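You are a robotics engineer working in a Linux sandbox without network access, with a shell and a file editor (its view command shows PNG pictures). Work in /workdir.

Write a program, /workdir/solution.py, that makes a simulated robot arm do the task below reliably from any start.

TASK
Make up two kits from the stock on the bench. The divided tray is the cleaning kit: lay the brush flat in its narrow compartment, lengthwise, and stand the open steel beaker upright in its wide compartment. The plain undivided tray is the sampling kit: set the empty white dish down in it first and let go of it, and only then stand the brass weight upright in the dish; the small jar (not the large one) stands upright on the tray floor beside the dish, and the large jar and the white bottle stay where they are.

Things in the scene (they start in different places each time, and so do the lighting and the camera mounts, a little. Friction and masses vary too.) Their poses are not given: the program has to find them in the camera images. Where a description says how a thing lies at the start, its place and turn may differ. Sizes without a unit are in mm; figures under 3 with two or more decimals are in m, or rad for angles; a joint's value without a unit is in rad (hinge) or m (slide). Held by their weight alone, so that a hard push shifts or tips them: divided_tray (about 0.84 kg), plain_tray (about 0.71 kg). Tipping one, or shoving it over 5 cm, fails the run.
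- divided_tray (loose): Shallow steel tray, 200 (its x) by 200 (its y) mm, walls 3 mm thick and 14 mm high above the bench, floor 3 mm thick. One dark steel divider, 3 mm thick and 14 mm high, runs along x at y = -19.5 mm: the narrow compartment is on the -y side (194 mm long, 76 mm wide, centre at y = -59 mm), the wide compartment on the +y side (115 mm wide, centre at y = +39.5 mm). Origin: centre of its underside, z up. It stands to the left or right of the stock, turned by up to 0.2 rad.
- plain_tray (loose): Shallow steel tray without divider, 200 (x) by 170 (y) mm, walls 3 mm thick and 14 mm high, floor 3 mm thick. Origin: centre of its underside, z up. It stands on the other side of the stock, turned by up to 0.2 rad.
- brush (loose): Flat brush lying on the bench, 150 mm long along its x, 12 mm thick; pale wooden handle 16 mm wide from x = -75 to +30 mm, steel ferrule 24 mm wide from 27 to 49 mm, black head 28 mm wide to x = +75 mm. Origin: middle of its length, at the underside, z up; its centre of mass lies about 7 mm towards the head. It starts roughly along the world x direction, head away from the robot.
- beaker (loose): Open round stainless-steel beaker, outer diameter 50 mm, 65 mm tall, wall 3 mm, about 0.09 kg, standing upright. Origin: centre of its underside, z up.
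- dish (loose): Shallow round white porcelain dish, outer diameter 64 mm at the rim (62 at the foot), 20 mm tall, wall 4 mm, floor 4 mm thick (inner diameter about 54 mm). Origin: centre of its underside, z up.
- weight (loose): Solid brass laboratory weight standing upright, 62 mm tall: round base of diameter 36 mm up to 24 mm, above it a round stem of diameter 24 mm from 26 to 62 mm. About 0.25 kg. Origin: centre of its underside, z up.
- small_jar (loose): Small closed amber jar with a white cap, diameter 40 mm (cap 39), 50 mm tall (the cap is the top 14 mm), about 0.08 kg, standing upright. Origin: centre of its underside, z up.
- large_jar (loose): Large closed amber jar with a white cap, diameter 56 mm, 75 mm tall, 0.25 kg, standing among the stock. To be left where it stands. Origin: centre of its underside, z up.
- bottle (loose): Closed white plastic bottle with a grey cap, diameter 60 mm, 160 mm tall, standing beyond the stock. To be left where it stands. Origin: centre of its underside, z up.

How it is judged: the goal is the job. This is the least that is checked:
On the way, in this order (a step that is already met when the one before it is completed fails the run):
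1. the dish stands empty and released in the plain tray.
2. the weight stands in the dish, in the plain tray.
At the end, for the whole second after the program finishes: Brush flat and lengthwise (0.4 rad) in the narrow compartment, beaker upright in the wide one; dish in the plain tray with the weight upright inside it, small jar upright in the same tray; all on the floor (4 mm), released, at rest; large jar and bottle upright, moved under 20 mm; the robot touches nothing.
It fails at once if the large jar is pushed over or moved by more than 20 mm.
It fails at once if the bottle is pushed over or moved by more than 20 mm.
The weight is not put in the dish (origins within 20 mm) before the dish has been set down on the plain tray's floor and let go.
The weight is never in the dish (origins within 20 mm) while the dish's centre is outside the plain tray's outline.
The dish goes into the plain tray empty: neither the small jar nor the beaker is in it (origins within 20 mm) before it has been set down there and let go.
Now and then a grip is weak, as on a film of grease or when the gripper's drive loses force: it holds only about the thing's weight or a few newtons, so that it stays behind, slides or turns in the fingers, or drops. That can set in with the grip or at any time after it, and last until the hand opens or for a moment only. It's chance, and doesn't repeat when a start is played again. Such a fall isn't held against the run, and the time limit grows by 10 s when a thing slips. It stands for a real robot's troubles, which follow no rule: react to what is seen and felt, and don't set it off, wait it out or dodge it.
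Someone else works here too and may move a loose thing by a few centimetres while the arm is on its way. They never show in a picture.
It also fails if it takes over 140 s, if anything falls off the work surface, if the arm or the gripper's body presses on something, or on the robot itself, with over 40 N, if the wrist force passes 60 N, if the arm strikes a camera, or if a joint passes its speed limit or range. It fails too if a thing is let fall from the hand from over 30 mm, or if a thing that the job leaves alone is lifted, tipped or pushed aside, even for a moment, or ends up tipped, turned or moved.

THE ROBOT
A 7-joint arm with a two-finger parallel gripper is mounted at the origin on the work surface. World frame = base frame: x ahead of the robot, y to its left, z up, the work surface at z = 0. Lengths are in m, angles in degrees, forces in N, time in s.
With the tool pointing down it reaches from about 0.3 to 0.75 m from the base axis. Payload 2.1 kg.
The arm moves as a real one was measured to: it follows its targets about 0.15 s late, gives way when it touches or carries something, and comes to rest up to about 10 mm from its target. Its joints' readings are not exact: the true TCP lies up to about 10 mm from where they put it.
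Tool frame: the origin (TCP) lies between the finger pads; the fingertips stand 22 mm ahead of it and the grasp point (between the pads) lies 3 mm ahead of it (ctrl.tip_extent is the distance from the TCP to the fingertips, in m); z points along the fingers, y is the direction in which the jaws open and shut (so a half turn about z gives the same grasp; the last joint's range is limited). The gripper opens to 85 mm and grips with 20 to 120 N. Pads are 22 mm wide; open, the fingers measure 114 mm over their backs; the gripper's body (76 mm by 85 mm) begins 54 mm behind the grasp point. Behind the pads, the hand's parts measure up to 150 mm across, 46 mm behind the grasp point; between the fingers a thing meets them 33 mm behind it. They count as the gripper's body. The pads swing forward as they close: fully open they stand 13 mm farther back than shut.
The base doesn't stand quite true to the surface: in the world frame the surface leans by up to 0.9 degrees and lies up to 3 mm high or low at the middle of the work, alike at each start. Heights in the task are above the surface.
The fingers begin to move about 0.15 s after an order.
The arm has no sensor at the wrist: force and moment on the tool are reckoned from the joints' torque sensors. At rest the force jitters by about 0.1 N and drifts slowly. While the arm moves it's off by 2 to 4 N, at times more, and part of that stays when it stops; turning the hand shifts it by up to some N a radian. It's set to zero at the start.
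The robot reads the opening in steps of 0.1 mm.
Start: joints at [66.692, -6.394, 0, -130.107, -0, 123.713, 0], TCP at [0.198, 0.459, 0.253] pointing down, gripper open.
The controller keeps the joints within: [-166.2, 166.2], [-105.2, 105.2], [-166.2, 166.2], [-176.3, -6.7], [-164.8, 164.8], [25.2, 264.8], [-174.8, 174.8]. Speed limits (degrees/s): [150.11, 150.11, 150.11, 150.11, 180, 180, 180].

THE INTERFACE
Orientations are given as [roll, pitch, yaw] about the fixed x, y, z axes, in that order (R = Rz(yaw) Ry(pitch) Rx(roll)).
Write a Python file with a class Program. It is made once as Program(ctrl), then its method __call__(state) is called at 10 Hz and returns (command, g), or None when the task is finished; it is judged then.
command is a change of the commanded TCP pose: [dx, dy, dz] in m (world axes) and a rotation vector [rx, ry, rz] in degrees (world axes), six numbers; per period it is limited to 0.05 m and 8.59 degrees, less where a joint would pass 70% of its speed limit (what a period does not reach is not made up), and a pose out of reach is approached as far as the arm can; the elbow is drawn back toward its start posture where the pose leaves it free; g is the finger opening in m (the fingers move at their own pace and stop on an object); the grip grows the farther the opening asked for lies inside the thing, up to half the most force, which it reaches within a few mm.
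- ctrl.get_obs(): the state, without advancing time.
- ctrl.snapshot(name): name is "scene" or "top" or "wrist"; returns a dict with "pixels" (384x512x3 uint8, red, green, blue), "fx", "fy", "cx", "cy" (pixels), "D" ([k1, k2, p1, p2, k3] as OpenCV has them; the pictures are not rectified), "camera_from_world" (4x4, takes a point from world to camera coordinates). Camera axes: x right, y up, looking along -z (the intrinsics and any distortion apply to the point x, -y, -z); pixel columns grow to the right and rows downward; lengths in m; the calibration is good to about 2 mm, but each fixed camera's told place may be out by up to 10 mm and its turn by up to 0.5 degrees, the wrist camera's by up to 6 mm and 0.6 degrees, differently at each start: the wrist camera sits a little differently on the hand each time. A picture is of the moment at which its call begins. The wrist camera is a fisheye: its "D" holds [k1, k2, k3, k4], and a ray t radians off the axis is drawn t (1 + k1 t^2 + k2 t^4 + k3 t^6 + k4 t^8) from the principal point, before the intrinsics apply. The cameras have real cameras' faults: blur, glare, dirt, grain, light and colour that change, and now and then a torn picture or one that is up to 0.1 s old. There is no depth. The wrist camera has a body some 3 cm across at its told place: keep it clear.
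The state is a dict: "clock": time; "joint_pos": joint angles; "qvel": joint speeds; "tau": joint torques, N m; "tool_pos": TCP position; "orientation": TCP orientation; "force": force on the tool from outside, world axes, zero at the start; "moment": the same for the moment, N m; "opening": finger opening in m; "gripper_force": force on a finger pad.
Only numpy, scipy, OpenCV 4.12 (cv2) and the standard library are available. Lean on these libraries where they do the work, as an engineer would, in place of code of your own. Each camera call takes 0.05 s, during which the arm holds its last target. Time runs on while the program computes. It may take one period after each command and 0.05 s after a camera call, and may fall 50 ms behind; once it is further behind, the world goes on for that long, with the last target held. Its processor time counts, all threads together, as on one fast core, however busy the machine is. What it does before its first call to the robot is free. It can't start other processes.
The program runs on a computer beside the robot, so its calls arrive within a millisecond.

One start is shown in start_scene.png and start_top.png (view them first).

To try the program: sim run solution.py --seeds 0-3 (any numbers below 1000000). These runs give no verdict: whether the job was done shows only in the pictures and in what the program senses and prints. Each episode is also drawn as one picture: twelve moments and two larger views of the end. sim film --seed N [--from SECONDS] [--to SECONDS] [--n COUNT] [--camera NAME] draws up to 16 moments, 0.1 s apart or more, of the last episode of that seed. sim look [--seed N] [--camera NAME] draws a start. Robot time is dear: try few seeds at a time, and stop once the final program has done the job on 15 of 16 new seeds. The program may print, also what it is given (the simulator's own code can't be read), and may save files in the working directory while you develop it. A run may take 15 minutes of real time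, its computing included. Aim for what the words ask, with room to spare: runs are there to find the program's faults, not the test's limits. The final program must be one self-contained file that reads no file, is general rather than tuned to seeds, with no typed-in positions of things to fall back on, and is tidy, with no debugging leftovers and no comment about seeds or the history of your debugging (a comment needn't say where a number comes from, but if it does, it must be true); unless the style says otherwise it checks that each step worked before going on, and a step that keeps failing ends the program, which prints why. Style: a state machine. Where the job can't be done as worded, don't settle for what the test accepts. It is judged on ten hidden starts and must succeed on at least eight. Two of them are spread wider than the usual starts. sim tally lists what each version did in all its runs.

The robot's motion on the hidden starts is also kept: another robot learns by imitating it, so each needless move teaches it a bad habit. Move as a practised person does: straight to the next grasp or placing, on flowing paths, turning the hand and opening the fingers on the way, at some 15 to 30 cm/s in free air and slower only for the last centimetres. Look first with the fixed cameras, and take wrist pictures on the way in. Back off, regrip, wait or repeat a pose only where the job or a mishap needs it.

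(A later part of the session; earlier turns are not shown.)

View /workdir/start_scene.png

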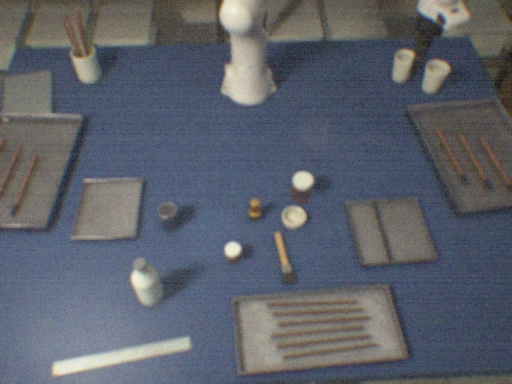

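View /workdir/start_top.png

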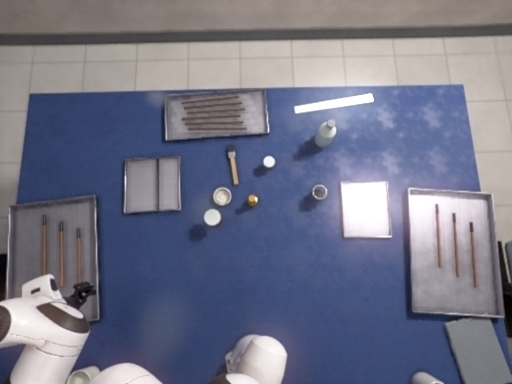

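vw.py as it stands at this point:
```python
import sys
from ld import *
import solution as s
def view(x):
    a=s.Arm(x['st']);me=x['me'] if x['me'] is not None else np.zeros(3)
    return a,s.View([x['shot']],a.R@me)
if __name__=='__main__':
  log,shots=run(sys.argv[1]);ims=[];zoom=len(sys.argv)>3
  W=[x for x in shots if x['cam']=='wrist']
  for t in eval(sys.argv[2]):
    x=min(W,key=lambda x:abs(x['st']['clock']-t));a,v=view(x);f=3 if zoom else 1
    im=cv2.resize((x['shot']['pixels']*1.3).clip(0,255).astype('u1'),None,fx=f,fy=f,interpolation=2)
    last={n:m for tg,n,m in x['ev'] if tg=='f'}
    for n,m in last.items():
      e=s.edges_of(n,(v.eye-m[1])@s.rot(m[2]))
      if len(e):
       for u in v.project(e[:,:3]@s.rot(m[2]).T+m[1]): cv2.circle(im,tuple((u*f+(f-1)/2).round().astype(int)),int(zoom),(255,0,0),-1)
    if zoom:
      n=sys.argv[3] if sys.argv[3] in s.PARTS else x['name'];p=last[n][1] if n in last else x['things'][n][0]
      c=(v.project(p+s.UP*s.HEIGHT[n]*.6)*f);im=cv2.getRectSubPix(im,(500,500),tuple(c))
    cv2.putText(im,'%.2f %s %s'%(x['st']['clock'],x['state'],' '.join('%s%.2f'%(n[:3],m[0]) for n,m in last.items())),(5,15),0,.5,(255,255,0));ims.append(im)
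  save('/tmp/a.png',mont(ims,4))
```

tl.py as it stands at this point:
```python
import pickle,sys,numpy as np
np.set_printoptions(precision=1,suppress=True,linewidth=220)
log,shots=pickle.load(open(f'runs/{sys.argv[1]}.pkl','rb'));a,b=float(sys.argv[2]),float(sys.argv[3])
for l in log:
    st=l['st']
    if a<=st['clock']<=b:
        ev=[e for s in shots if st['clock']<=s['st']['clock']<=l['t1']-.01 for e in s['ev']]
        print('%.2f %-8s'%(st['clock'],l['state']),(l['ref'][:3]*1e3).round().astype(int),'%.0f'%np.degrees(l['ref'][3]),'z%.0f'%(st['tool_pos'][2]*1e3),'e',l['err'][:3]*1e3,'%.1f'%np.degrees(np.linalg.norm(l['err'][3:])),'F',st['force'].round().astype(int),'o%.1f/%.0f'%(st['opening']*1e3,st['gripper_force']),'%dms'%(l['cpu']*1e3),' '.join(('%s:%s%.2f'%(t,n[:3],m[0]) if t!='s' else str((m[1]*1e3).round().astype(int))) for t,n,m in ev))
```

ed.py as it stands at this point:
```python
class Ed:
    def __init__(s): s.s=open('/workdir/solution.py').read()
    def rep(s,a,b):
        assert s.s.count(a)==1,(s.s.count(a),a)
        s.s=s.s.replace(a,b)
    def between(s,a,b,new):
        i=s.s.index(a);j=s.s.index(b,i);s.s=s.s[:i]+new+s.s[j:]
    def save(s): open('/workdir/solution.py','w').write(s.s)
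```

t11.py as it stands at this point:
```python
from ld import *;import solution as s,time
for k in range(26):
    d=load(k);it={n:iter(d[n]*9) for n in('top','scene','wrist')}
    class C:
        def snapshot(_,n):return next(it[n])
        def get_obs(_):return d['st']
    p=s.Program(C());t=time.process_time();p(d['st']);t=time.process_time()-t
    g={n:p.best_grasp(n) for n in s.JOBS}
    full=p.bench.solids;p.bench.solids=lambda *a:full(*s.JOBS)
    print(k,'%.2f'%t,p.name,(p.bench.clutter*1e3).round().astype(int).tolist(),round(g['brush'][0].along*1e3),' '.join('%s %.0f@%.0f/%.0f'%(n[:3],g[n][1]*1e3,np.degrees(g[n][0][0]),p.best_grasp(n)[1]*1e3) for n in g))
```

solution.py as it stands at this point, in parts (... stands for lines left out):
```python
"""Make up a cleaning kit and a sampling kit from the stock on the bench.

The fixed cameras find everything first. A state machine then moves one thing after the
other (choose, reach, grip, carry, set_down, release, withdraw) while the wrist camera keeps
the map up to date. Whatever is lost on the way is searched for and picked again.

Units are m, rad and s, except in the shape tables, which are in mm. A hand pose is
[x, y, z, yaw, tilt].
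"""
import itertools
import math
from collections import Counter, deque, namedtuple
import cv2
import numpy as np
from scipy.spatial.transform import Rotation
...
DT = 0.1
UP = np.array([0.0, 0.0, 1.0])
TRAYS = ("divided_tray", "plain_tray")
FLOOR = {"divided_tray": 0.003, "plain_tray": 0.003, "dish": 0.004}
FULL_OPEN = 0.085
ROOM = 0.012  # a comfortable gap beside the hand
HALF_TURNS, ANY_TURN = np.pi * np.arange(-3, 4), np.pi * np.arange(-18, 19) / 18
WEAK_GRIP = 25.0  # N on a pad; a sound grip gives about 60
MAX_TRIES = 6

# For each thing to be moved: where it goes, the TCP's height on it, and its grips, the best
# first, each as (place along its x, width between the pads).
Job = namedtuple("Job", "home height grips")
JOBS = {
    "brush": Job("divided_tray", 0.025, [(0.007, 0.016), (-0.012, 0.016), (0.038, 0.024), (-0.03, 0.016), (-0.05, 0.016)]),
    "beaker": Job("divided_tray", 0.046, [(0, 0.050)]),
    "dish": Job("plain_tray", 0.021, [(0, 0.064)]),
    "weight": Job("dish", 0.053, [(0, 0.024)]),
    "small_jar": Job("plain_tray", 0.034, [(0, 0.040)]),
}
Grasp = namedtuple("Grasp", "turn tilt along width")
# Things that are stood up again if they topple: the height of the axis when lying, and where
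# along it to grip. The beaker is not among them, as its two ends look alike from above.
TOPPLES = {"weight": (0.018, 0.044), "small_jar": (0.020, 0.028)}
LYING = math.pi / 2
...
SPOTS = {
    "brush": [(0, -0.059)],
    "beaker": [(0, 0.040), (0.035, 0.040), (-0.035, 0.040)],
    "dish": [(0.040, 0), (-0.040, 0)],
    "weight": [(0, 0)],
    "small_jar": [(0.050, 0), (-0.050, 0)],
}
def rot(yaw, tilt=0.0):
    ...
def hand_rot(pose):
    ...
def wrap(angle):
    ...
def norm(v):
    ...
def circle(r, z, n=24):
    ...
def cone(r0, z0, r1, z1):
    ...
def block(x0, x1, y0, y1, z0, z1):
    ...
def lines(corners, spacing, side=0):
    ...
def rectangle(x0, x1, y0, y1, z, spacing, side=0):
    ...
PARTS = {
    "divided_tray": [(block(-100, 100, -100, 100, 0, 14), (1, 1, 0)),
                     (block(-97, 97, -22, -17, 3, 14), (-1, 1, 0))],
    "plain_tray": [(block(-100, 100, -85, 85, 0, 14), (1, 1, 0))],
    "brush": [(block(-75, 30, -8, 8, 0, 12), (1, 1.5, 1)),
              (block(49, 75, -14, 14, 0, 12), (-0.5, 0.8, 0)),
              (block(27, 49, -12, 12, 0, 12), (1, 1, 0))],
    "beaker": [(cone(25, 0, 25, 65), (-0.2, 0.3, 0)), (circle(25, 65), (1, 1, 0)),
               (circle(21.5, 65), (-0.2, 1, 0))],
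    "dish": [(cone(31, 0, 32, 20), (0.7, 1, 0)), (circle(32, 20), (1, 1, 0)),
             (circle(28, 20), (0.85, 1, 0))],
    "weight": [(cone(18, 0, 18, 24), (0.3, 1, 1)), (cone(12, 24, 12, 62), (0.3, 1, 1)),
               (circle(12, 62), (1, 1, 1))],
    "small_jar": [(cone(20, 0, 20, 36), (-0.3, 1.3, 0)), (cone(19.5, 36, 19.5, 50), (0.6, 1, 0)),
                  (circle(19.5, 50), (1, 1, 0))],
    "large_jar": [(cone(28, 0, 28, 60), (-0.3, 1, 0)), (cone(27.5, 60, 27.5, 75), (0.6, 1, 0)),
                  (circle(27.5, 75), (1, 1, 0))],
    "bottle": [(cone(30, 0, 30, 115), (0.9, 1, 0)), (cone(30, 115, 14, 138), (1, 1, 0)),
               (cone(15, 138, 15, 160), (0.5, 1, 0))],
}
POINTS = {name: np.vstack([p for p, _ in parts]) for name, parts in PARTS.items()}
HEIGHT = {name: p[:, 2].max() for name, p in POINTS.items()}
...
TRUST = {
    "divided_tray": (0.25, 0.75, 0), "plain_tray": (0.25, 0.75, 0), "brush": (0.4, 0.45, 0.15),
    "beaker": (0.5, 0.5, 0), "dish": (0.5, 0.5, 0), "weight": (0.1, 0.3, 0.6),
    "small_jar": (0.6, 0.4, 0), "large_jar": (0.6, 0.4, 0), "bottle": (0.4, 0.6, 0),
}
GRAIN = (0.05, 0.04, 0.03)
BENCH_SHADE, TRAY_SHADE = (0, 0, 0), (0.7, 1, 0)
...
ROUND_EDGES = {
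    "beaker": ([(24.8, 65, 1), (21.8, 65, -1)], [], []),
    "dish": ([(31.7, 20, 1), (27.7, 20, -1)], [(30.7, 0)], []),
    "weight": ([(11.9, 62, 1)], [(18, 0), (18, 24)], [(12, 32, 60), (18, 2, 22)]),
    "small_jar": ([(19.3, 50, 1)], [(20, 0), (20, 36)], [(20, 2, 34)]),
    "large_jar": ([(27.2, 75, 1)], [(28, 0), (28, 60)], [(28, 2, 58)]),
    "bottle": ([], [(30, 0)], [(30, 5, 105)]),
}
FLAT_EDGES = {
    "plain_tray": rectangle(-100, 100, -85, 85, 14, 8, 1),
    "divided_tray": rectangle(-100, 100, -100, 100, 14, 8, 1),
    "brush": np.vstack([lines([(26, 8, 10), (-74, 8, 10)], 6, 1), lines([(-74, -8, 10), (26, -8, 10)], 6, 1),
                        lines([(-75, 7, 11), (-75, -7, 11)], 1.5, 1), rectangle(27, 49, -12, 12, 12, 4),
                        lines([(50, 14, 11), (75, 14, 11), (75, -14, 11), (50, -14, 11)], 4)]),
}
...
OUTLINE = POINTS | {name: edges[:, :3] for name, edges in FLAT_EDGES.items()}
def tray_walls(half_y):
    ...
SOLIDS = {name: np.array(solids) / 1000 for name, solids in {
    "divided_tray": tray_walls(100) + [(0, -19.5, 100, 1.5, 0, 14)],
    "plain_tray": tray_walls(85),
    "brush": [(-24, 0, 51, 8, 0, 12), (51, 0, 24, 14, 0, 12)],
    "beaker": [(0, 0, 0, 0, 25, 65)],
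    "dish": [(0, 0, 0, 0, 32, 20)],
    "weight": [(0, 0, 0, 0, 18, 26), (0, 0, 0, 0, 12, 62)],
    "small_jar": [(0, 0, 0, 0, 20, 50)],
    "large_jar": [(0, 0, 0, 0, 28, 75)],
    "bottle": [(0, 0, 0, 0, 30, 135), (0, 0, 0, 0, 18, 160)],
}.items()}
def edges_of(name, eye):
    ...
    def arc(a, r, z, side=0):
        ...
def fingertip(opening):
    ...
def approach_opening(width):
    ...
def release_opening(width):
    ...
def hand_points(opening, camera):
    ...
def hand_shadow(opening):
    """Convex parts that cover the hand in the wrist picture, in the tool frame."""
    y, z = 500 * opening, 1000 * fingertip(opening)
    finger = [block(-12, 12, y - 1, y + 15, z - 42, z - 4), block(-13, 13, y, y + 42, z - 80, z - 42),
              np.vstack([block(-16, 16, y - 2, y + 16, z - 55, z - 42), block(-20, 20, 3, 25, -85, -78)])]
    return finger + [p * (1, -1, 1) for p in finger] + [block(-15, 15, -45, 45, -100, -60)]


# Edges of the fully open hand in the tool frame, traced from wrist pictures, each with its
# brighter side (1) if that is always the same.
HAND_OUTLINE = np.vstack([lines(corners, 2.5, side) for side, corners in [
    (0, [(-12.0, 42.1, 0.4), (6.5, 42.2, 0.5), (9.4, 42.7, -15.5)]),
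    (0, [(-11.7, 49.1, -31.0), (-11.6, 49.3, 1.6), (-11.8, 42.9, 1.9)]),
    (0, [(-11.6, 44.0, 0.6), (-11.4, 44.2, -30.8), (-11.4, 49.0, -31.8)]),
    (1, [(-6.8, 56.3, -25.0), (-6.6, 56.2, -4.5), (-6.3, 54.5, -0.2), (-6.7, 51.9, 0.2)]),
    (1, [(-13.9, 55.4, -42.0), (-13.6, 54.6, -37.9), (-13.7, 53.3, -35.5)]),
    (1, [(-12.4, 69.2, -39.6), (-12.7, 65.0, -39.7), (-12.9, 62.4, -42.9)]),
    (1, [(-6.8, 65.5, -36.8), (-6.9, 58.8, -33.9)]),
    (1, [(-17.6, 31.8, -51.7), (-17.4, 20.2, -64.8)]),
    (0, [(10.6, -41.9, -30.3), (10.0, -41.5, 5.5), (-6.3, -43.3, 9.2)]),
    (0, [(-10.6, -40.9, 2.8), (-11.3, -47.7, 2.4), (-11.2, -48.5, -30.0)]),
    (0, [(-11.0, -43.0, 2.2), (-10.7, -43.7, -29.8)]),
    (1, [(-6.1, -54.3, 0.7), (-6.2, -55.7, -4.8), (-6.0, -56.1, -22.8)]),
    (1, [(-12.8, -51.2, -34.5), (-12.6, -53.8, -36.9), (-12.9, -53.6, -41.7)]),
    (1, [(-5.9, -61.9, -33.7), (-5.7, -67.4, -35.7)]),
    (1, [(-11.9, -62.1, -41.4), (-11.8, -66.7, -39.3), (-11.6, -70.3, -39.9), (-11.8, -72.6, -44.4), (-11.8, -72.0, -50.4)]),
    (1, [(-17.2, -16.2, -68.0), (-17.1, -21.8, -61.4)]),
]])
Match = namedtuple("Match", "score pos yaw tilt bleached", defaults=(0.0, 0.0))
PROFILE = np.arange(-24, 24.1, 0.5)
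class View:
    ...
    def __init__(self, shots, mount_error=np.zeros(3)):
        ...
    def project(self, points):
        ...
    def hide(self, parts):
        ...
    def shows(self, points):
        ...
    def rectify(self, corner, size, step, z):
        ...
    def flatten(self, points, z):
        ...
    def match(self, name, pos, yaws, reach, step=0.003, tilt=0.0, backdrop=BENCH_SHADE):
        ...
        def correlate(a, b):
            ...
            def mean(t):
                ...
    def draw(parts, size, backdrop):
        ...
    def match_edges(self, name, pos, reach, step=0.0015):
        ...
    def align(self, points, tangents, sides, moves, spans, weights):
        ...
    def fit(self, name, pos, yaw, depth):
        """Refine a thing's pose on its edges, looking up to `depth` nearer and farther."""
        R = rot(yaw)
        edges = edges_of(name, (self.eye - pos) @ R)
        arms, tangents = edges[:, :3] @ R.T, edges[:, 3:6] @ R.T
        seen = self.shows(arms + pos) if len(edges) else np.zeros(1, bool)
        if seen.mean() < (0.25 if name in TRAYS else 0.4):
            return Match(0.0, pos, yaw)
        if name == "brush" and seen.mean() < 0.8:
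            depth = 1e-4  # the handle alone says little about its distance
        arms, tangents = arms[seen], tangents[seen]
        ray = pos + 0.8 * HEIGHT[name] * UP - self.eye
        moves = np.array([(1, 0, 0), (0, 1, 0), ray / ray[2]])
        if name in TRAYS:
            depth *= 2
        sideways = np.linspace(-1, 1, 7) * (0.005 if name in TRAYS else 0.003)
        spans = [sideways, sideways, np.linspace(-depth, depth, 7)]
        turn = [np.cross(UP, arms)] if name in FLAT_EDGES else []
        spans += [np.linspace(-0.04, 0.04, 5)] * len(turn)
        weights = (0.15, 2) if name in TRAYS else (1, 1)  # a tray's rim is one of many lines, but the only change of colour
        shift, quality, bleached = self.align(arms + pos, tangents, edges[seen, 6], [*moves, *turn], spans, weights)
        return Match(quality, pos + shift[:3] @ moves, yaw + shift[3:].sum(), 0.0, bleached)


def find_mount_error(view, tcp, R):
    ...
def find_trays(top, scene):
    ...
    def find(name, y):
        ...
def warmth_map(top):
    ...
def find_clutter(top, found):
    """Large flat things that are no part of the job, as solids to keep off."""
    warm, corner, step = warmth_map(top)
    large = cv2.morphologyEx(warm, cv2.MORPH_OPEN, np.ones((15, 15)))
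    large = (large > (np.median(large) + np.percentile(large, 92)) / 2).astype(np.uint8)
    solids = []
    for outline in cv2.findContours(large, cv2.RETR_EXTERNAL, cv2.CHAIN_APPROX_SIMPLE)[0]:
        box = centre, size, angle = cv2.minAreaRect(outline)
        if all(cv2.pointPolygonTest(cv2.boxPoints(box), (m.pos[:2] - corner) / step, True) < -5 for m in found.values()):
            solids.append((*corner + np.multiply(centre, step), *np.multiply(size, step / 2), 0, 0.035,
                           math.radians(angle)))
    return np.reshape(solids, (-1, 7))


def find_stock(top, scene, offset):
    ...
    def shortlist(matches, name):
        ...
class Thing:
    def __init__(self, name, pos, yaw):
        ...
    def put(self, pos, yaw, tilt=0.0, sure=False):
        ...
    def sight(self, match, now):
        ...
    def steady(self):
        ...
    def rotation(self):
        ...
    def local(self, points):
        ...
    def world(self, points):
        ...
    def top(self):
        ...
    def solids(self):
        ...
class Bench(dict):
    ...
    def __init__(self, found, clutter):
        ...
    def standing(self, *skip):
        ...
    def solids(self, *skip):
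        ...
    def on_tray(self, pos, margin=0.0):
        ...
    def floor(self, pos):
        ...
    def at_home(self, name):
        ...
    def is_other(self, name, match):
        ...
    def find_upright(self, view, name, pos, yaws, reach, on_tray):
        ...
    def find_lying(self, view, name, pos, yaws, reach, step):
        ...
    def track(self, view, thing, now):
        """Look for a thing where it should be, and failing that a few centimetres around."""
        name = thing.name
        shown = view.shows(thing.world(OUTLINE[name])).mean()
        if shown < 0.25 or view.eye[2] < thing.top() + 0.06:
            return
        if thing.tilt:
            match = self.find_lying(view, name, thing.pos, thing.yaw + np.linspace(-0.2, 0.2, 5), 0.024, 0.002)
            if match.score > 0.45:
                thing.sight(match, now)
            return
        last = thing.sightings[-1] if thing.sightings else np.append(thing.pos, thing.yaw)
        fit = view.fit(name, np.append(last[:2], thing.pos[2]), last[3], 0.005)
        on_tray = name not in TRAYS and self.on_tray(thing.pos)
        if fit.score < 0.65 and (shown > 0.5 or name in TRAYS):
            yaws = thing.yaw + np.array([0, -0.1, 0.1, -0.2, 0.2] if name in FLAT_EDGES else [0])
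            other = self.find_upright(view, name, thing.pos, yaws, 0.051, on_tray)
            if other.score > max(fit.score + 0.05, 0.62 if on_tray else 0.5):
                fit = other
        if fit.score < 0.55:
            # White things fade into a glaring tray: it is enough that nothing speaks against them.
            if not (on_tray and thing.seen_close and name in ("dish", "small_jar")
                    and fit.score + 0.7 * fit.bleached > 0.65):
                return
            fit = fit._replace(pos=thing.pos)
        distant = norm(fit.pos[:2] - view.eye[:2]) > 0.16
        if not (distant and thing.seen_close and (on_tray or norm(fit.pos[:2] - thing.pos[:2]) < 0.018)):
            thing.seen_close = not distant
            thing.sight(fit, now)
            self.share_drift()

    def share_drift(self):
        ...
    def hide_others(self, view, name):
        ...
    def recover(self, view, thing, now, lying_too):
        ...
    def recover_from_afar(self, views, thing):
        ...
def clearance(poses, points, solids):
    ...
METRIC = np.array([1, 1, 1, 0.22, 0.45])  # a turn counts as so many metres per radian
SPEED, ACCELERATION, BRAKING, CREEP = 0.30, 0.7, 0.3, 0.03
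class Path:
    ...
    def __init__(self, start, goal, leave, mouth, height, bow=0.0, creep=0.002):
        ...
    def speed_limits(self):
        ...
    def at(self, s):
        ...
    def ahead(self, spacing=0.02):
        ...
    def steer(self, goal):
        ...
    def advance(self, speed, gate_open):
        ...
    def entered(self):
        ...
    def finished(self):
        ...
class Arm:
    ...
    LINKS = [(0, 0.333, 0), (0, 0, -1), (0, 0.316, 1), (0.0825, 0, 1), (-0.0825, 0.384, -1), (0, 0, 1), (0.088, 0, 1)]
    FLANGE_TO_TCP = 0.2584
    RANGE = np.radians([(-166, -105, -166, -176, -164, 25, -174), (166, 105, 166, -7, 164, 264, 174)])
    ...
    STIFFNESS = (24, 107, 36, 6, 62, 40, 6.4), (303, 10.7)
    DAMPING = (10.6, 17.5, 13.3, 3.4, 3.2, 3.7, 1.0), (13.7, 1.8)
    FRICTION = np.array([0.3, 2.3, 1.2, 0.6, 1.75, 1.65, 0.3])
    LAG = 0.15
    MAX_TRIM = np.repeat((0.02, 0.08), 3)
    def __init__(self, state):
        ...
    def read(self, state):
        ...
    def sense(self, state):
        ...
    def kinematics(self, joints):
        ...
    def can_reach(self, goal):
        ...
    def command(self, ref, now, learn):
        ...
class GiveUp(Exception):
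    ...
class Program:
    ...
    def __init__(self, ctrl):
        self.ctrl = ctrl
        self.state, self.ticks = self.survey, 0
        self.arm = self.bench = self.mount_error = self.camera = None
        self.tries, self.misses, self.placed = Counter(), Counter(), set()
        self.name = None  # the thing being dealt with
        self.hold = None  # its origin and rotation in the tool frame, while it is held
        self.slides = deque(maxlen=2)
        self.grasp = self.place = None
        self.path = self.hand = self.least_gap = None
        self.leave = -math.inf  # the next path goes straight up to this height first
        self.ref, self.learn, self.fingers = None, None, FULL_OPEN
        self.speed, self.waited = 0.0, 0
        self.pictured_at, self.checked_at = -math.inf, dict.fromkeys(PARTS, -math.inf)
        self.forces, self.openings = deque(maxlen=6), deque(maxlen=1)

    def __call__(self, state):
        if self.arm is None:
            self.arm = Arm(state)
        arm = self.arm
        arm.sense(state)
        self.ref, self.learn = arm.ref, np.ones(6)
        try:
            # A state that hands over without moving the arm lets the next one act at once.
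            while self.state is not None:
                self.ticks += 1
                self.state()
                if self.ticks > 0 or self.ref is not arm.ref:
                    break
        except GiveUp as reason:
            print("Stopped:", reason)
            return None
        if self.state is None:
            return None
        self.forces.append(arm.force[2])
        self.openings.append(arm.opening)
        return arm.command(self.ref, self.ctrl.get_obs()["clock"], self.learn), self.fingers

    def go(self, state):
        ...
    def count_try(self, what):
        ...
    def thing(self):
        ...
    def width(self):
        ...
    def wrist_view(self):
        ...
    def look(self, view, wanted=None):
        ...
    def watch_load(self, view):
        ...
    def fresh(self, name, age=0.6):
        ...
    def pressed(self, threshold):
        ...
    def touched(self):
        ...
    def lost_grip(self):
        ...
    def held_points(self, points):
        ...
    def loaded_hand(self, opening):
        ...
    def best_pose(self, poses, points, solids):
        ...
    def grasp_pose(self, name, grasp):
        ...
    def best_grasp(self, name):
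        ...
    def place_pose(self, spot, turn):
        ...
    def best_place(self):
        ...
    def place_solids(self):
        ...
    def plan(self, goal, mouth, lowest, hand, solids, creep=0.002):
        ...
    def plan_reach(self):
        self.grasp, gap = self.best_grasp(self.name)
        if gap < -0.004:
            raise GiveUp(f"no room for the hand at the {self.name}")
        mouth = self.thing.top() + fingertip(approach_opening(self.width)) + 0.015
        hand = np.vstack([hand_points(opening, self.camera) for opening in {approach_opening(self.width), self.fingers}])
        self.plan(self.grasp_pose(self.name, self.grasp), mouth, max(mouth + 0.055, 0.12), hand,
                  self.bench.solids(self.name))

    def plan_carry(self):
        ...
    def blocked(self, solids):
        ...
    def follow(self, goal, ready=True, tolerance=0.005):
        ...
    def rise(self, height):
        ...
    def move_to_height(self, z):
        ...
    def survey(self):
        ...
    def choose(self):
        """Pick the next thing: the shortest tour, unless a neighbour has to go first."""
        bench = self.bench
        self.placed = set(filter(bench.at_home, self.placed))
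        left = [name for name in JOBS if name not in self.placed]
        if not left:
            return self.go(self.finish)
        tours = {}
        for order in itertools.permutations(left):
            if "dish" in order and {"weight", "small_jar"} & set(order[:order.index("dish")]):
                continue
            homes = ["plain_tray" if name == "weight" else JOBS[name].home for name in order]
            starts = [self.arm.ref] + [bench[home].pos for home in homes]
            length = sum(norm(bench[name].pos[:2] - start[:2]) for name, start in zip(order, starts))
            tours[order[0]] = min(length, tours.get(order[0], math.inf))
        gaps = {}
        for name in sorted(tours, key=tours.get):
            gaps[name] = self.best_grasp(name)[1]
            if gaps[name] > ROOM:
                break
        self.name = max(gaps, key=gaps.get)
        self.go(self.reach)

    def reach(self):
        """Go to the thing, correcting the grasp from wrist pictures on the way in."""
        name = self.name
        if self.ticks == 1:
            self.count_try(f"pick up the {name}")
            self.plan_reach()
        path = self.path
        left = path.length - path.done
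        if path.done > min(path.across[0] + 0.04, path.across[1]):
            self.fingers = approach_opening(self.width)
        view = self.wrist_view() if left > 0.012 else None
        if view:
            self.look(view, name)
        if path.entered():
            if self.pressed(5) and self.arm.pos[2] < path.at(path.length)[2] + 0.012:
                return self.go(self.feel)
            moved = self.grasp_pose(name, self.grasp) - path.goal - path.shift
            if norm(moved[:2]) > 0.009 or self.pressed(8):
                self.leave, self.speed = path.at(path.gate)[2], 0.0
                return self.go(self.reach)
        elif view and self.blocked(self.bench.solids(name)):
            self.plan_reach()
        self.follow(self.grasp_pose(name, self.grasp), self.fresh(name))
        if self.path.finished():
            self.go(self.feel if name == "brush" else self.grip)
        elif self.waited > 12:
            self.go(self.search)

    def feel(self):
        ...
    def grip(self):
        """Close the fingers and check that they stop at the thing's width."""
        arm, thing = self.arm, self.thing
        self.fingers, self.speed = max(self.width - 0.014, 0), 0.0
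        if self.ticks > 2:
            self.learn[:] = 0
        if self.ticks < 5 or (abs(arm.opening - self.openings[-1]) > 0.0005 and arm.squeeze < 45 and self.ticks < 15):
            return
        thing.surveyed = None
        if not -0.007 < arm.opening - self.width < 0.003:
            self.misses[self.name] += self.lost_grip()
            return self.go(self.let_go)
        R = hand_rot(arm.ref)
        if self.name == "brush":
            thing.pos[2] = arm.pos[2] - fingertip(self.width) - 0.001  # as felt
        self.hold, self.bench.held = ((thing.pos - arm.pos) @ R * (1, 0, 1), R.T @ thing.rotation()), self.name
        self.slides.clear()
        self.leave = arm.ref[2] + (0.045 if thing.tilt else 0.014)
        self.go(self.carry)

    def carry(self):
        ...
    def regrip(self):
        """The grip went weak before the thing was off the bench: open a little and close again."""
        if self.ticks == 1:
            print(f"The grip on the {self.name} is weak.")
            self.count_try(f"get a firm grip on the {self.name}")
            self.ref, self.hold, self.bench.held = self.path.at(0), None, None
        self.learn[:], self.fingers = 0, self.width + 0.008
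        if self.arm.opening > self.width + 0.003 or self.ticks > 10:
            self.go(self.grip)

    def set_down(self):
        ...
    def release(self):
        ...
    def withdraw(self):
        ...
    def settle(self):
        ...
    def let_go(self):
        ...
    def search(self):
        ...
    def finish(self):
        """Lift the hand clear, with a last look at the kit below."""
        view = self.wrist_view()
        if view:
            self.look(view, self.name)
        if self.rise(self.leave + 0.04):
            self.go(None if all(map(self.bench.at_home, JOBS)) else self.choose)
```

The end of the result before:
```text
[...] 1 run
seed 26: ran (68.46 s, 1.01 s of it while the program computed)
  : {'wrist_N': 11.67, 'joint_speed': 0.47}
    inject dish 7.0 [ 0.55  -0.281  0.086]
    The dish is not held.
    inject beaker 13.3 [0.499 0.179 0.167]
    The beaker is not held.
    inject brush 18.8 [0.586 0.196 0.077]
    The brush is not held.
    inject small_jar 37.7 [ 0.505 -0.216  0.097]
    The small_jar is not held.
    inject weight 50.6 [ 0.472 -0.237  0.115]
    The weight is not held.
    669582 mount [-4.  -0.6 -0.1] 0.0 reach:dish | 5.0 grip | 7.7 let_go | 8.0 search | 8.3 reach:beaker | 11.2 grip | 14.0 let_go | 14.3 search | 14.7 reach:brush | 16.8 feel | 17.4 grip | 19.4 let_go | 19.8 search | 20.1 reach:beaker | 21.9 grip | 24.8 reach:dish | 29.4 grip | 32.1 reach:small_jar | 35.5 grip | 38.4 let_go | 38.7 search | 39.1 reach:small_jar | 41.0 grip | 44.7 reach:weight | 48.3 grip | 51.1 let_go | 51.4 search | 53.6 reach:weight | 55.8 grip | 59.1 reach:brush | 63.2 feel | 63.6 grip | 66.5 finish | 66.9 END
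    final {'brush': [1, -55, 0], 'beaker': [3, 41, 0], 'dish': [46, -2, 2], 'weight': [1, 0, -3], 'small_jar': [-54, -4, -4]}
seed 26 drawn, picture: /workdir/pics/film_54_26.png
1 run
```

```bash
cd /workdir && python3 - <<'E'
from vw import *
log,shots=run('335b58')
for x in shots:
    for tg,n,m in x['ev']:
        if tg=='s' and n in('brush','divided_tray') and x['st']['clock']>12: print('%.1f'%x['st']['clock'],x['state'],n,'%.2f'%m[0],(m[1]*1e3).round(),'%.2f'%m[2],(np.array(x['st']['tool_pos'])*1e3).round())
E
python3 vw.py 335b58 "[15.7,60,61,70,71,72,78,79,81.8,82.2,82.7,83]"
```

View /tmp/a.png

```text
13.7 carry divided_tray 0.97 [ 411. -304.   12.] -0.05 [ 602. -267.   76.]
14.0 carry divided_tray 0.89 [ 411. -303.   11.] -0.05 [ 564. -306.   78.]
14.2 carry divided_tray 0.81 [ 411. -301.    9.] -0.04 [ 512. -330.   84.]
14.5 carry divided_tray 0.68 [ 411. -299.    8.] -0.05 [ 466. -345.   84.]
14.7 carry divided_tray 0.72 [ 406. -298.    8.] -0.05 [ 433. -356.   79.]
16.0 withdraw brush 0.86 [ 413. -360.   14.] -0.05 [ 418. -359.   36.]
17.0 reach brush 0.77 [ 414. -362.   16.] -0.07 [ 480. -298.  123.]
42.0 carry divided_tray 0.67 [ 424. -282.   15.] -0.10 [438. 146.  75.]
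44.0 reach divided_tray 0.77 [ 426. -271.   13.] -0.06 [427. 145. 120.]
56.6 search divided_tray 0.61 [ 425. -268.   16.] -0.08 [506. 173. 163.]
78.0 reach divided_tray 0.80 [ 414. -296.   14.] -0.05 [ 425. -165.  122.]
78.3 reach brush 0.71 [ 417. -360.   14.] -0.02 [ 429. -222.  120.]
78.3 reach divided_tray 0.74 [ 412. -297.   13.] -0.05 [ 429. -222.  120.]
78.5 reach brush 0.69 [ 416. -362.   11.] -0.04 [ 437. -278.  119.]
78.8 reach brush 0.80 [ 413. -362.   12.] -0.04 [ 447. -326.  117.]
78.8 reach divided_tray 0.80 [ 409. -299.   10.] -0.04 [ 447. -326.  117.]
79.0 reach brush 0.93 [ 413. -362.   10.] -0.05 [ 452. -352.  107.]
79.3 reach brush 0.87 [ 413. -362.   12.] -0.05 [ 453. -362.   77.]
82.4 search brush 0.90 [ 412. -337.   13.] -0.03 [ 451. -361.  111.]
82.6 search brush 0.91 [ 412. -337.   11.] -0.03 [ 450. -361.  154.]
82.6 search divided_tray 0.80 [ 407. -300.   10.] -0.05 [ 450. -361.  154.]
```

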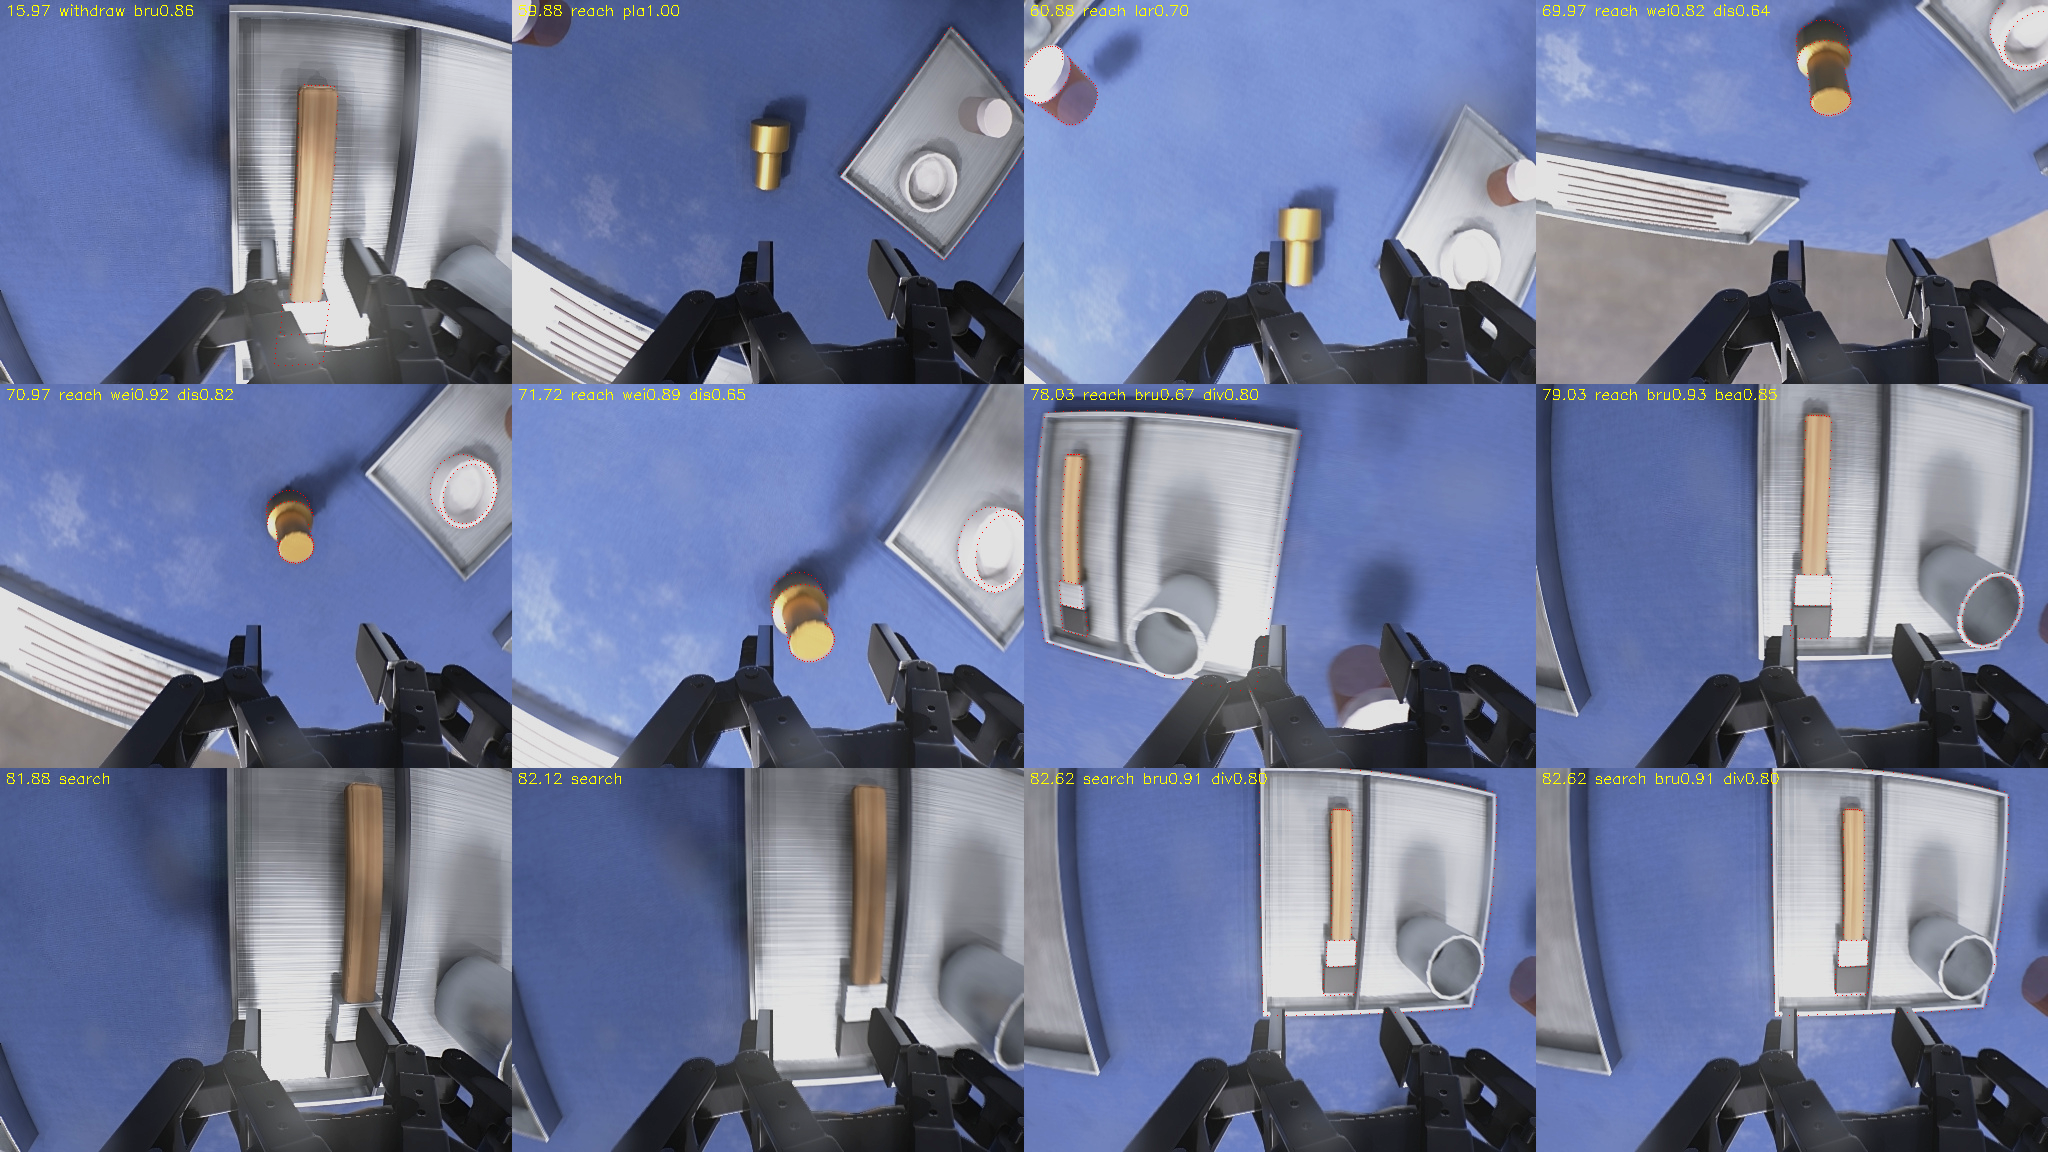

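```bash
cd /workdir && python3 tl.py 335b58 79.2 81.8
```

```text
79.28 reach    [ 451 -364   51] -3 z77 e [-0.7 -0.3  2.3] 0.3 F [-3  0  1] o48.0/0 17ms f:bru0.87 [ 413 -362   12]
79.42 reach    [ 451 -364   44] -3 z59 e [-0.9  0.1  3.4] 0.3 F [-2  1  0] o48.0/0 1ms 
79.53 reach    [ 451 -364   41] -3 z52 e [-1.1  0.4  3.3] 0.4 F [-3 -1  0] o48.0/0 1ms 
79.62 reach    [ 451 -364   37] -3 z46 e [-0.9  0.7  2.3] 0.5 F [-2 -1  0] o48.0/0 1ms 
79.72 feel     [ 451 -364   37] -3 z40 e [-0.1  0.8  2.7] 0.5 F [-2  0  1] o48.0/0 1ms 
79.83 grip     [ 451 -364   40] -3 z37 e [-0.   0.9  1.9] 0.5 F [-5  3  8] o48.0/3 0ms 
79.92 grip     [ 451 -364   40] -3 z38 e [-0.3  1.   0.1] 0.5 F [-4  0  2] o48.0/1 1ms 
80.03 grip     [ 451 -364   40] -3 z38 e [-0.7  0.6  0.5] 0.5 F [-4  0 -1] o48.0/0 0ms 
80.12 grip     [ 451 -364   40] -3 z38 e [-1.7 -0.6  1.7] 0.6 F [-4  0  0] o42.1/0 0ms 
80.22 grip     [ 451 -364   40] -3 z38 e [-2.  -1.4  2.3] 0.7 F [-4  0  1] o27.3/7 0ms 
80.33 carry    [ 451 -364   47] -3 z38 e [-2.1 -1.2  2. ] 0.8 F [-2  1  1] o22.6/59 4ms 
80.42 carry    [ 451 -364   61] -3 z38 e [-2.1 -1.1  2.4] 0.8 F [-3  1  0] o22.6/58 1ms 
80.53 regrip   [ 451 -364   40] -3 z41 e [-1.7 -0.8  3.7] 0.7 F [-2  1 -3] o26.1/8 1ms 
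80.62 regrip   [ 451 -364   40] -3 z49 e [-1.5 -1.1  3.2] 0.7 F [-3  1  0] o22.0/0 0ms 
80.72 regrip   [ 451 -364   40] -3 z50 e [-0.9 -2.4 -0.2] 0.9 F [-4 -1  2] o19.9/0 1ms 
80.83 grip     [ 451 -364   40] -3 z47 e [-0.4 -1.5 -5.1] 0.9 F [-2  0  2] o31.8/0 1ms 
80.92 grip     [ 451 -364   40] -3 z47 e [-0.6 -1.3 -6.3] 0.9 F [-2 -1  1] o32.0/1 0ms 
81.03 grip     [ 451 -364   40] -3 z46 e [-0.5 -1.2 -6. ] 0.9 F [-3 -1  8] o26.1/4 1ms 
81.12 grip     [ 451 -364   40] -3 z47 e [-0.1  0.1 -6.3] 0.8 F [-3  0  8] o11.3/4 1ms 
81.22 grip     [ 451 -364   40] -3 z47 e [ 0.   0.4 -6.3] 0.7 F [-3  0  9] o10.0/5 1ms 
81.33 let_go   [ 451 -364   40] -3 z47 e [-0.   0.4 -6.2] 0.6 F [-4  1 11] o10.0/5 2ms 
81.42 let_go   [ 451 -364   40] -3 z47 e [-0.   0.4 -6.2] 0.5 F [-4  1 11] o10.0/5 1ms 
81.53 let_go   [ 451 -364   40] -3 z46 e [-0.1  0.3 -6.1] 0.5 F [-3  0  7] o16.0/3 1ms 
81.62 search   [ 451 -364   47] -3 z45 e [ 0.2 -0.9 -5.1] 0.6 F [-3  0  4] o30.8/2 17ms 
81.78 search   [ 451 -364   61] -3 z43 e [ 1.  -2.7 -2. ] 0.7 F [-3 -2  4] o48.0/2 1ms
```

```bash
cd /workdir && python3 - <<'E'
from ed import Ed
e=Ed()
e.rep('''        distant = norm(fit.pos[:2] - view.eye[:2]) > 0.16
        if not (distant and thing.seen_close and (on_tray or norm(fit.pos[:2] - thing.pos[:2]) < 0.018)):
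            thing.seen_close = not distant
''','''        # A distant sighting replaces a close one only if it shows that the thing has been moved.
        distance = norm(fit.pos[:2] - view.eye[:2])
        moved = not on_tray and distance < 0.3 and norm(fit.pos[:2] - thing.pos[:2]) > 0.018
        if distance < 0.16 or moved or not thing.seen_close:
            thing.seen_close = distance < 0.16
''')
e.rep('''        elif view and self.blocked(self.bench.solids(name)):
''','''        elif self.fresh(name) and self.bench.at_home(name):
            return self.settle()
        elif view and self.blocked(self.bench.solids(name)):
''')
e.rep('''        self.learn[:], self.fingers = 0, self.width + 0.008
        if self.arm.opening > self.width + 0.003 or self.ticks > 10:
''','''        self.learn[:], self.fingers = 0, self.width + 0.008
        if self.arm.opening < self.width - 0.004:
            self.go(self.let_go)
        elif self.arm.opening > self.width + 0.003 or self.ticks > 10:
''')
e.rep('''        self.forces, self.openings = deque(maxlen=6), deque(maxlen=1)
''','''        self.forces, self.last_opening = deque(maxlen=6), FULL_OPEN
''')
e.rep("self.openings.append(arm.opening)","self.last_opening = arm.opening")
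e.rep('''        if self.ticks < 5 or (abs(arm.opening - self.openings[-1]) > 0.0005 and arm.squeeze < 45 and self.ticks < 15):
''','''        if self.ticks < 5 or (abs(arm.opening - self.last_opening) > 0.0005 and arm.squeeze < 45 and self.ticks < 15):
''')
e.save()
E
python3 t11.py
```

```text
0 1.39 brush [[820, 116, 188, 56, 0, 35, 1571]] 7 bru 30@0/30 bea 30@40/30 dis 28@50/30 wei 19@30/19 sma 23@40/30
1 1.50 dish [[810, 132, 188, 66, 0, 35, 1571]] 7 bru 30@0/30 bea 30@10/30 dis 25@60/25 wei 27@20/30 sma 18@30/30
2 1.47 brush [[822, 120, 192, 54, 0, 35, 1571]] 7 bru 30@0/30 bea 30@30/30 dis 30@30/30 wei 30@10/30 sma 17@-30/17
3 1.53 dish [[812, 116, 192, 64, 0, 35, 1571]] 7 bru 30@0/30 bea 30@40/30 dis 30@60/30 wei 17@20/17 sma 17@30/17
4 1.56 brush [[812, 114, 186, 64, 0, 35, 1571], [860, -248, 48, 16, 0, 35, 1571]] 38 bru 21@0/21 bea 30@20/30 dis 19@60/19 wei 30@40/30 sma 30@30/30
5 1.48 dish [[282, 478, 82, 18, 0, 35, 0], [816, 114, 186, 60, 0, 35, 1571]] 7 bru 30@0/30 bea 25@40/25 dis 26@60/26 wei 30@30/30 sma 14@50/14
6 1.49 dish [[812, 116, 188, 64, 0, 35, 1571]] 7 bru 30@0/30 bea 30@50/30 dis 22@20/22 wei 30@60/30 sma 30@60/30
7 1.34 dish [[814, 116, 192, 62, 0, 35, 1571]] 7 bru 30@0/30 bea 30@60/30 dis 30@60/30 wei 30@30/30 sma 30@30/30
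8 1.42 dish [[818, 112, 188, 58, 0, 35, 1571]] 7 bru 30@0/30 bea 30@40/30 dis 30@20/30 wei 30@60/30 sma 30@20/30
9 1.44 beaker [[822, 120, 188, 54, 0, 35, 1571]] 7 bru 30@0/30 bea 22@50/22 dis 30@20/30 wei 26@40/30 sma 22@40/22
10 1.46 dish [[816, 116, 188, 60, 0, 35, 1571]] 7 bru 20@0/20 bea 22@60/22 dis 20@40/20 wei 22@50/22 sma 20@60/20
11 1.51 dish [[810, 118, 186, 66, 0, 35, 1571], [862, -232, 36, 14, 0, 35, 1571]] 7 bru 30@0/30 bea 30@50/30 dis 19@0/30 wei 17@60/17 sma 10@10/11
12 1.44 beaker [[818, 122, 190, 58, 0, 35, 1571]] 7 bru 30@0/30 bea 25@10/25 dis 22@-40/22 wei 30@50/30 sma 22@20/22
13 1.52 dish [[822, 122, 190, 54, 0, 35, 1571]] 7 bru 30@0/30 bea 30@40/30 dis 30@40/30 wei 28@30/28 sma 30@50/30
14 1.52 dish [[814, 128, 192, 62, 0, 35, 1571], [862, -200, 40, 14, 0, 35, 1571]] 7 bru 29@0/29 bea 18@40/30 dis 30@60/30 wei 16@30/30 sma 17@50/30
15 1.50 brush [[816, 122, 190, 60, 0, 35, 1571]] 7 bru 23@0/23 bea 30@30/30 dis 29@40/30 wei 22@50/30 sma 19@30/19
16 1.50 beaker [[814, 110, 190, 62, 0, 35, 1571], [862, -216, 28, 14, 0, 35, 1571]] 7 bru 30@0/30 bea 23@40/30 dis 28@30/28 wei 28@50/30 sma 16@60/30
17 1.44 beaker [[810, 126, 186, 66, 0, 35, 1571], [862, -224, 28, 14, 0, 35, 1571]] 7 bru 30@0/30 bea 22@20/22 dis 20@60/20 wei 30@20/30 sma 30@50/30
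18 1.40 dish [[818, 120, 184, 58, 0, 35, 1571]] 7 bru 30@0/30 bea 28@50/28 dis 19@30/30 wei 30@10/30 sma 25@40/30
19 1.20 dish [[818, 130, 186, 58, 0, 35, 1571]] 7 bru 30@0/30 bea 30@60/30 dis 30@40/30 wei 30@30/30 sma 30@40/30
20 1.26 brush [[816, 112, 188, 60, 0, 35, 1571]] 7 bru 30@0/30 bea 30@20/30 dis 30@10/30 wei 30@20/30 sma 30@40/30
21 1.13 brush [[820, 130, 194, 56, 0, 35, 1571]] -50 bru 28@0/30 bea 16@60/16 dis 21@40/21 wei 17@20/30 sma 21@10/30
22 1.08 beaker [[814, 118, 194, 62, 0, 35, 1571]] 38 bru 6@0/6 bea 26@50/30 dis 18@30/30 wei 30@60/30 sma 19@40/30
23 1.45 beaker [[816, 92, 212, 60, 0, 35, 1571], [860, -226, 46, 16, 0, 35, 1571]] 7 bru 30@0/30 bea 22@60/22 dis 23@-20/23 wei 18@20/18 sma 30@40/30
24 1.38 brush [[810, 130, 190, 66, 0, 35, 1571]] 7 bru 30@0/30 bea 18@20/18 dis 30@20/30 wei 22@40/30 sma 30@20/30
25 1.50 dish [[810, 116, 192, 66, 0, 35, 1571], [858, -240, 64, 18, 0, 35, 1571]] 38 bru 30@0/30 bea 30@60/30 dis 30@50/30 wei 30@10/30 sma 23@30/23
```

```bash
cd /workdir && python3 - <<'E'
from ed import Ed
e=Ed()
e.rep('''The fixed cameras find everything first. A state machine then moves one thing after the
other (choose, reach, grip, carry, set_down, release, withdraw) while the wrist camera keeps
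the map up to date. Whatever is lost on the way is searched for and picked again.
''','''The fixed cameras find everything first (survey). A state machine then moves one thing after
the other while the wrist camera keeps the map up to date:

    choose, reach, (feel,) grip, carry, set_down, release, withdraw; at last, finish.

A grip that is weak at lift-off is renewed (regrip). A thing that is lost is looked for (let_go,
search) and picked again; a toppled weight or jar is first stood up on the bench. A step that
keeps failing ends the program, which prints why.
''')
e.rep('''    "brush": Job("divided_tray", 0.025, [(0.007, 0.016), (-0.012, 0.016), (0.038, 0.024), (-0.03, 0.016), (-0.05, 0.016)]),
''','''    "brush": Job("divided_tray", 0.025,
                 [(0.007, 0.016), (-0.012, 0.016), (0.038, 0.024), (-0.03, 0.016), (-0.05, 0.016)]),
''')
e.rep('''(-11.6, -70.3, -39.9), (-11.8, -72.6, -44.4), (-11.8, -72.0, -50.4)]),''','''(-11.6, -70.3, -39.9), (-11.8, -72.6, -44.4),
         (-11.8, -72.0, -50.4)]),''')
e.rep('''        weights = (0.15, 2) if name in TRAYS else (1, 1)  # a tray's rim is one of many lines, but the only change of colour
''','''        # A tray's rim is one of many lines, but the only change of colour.
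        weights = (0.15, 2) if name in TRAYS else (1, 1)
''')
e.rep('''        if all(cv2.pointPolygonTest(cv2.boxPoints(box), (m.pos[:2] - corner) / step, True) < -5 for m in found.values()):
''','''        corners = cv2.boxPoints(box)
        if all(cv2.pointPolygonTest(corners, (m.pos[:2] - corner) / step, True) < -5 for m in found.values()):
''')
e.rep('''        hand = np.vstack([hand_points(opening, self.camera) for opening in {approach_opening(self.width), self.fingers}])
''','''        openings = {approach_opening(self.width), self.fingers}
        hand = np.vstack([hand_points(opening, self.camera) for opening in openings])
''')
e.rep('''            self.go(None if all(map(self.bench.at_home, JOBS)) else self.choose)''','''            if not all(map(self.bench.at_home, JOBS)):
                return self.go(self.choose)
            print("Both kits are made up.")
            self.go(None)''')
e.rep('''        """Pick the next thing: the shortest tour, unless a neighbour has to go first."""''','''        """Pick the next thing: the shortest tour with the dish first in its tray, room permitting."""''')
e.save()
E
awk 'length>120{print FILENAME": "FNR}' solution.py; python3 -m pyflakes solution.py 2>&1 | head; python3 - <<'E'
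import re,collections
t=open('/workdir/solution.py').read()
c=collections.Counter(re.findall(r'[A-Za-z_]\w+',t))
print([n for n in re.findall(r'def (\w+)',t)+re.findall(r'^([A-Z_]+)\b',t,re.M)+re.findall(r'self\.(\w+)',t) if c[n]<2])
E
sim run solution.py --seeds 100-103
```

```text
['__call__', 'A', 'K', 'D', 'D', 'T', 'T', 'T', 'T', 'T', 'T', 'T', 'K', 'D', 'K', 'D', 'K', 'D', 'T', 's', 's', 's', 's', 's', 's', 's', 's', 'R', 'R', 'R', 'R', 'R']
seed 100: ran (38.31 s, 0.56 s of it while the program computed)
  peaks (forces smoothed over 0.04 s; joint_speed as a share of its limit): {'wrist_N': 11.9, 'joint_speed': 0.45}
  printed:
    Both kits are made up.
seed 101: ran (38.74 s, 0.59 s of it while the program computed)
  peaks (forces smoothed over 0.04 s; joint_speed as a share of its limit): {'wrist_N': 11.12, 'joint_speed': 0.4}
  printed:
    Both kits are made up.
seed 102: ran (39.1 s, 0.55 s of it while the program computed)
  peaks (forces smoothed over 0.04 s; joint_speed as a share of its limit): {'wrist_N': 13.09, 'joint_speed': 0.27}; upsets: ['dish was moved 26 mm at 2.6 s']
  printed:
    Both kits are made up.
seed 103: ran (40.11 s, 0.46 s of it while the program computed)
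  peaks (forces smoothed over 0.04 s; joint_speed as a share of its limit): {'wrist_N': 10.03, 'joint_speed': 0.48}; upsets: ['dish was moved 18 mm at 6.8 s']
  printed:
    Both kits are made up.
seed 100 drawn, picture: /workdir/pics/film_58_100.png
seed 101 drawn, picture: /workdir/pics/film_58_101.png
seed 102 drawn, picture: /workdir/pics/film_58_102.png
seed 103 drawn, picture: /workdir/pics/film_58_103.png
4 run
```

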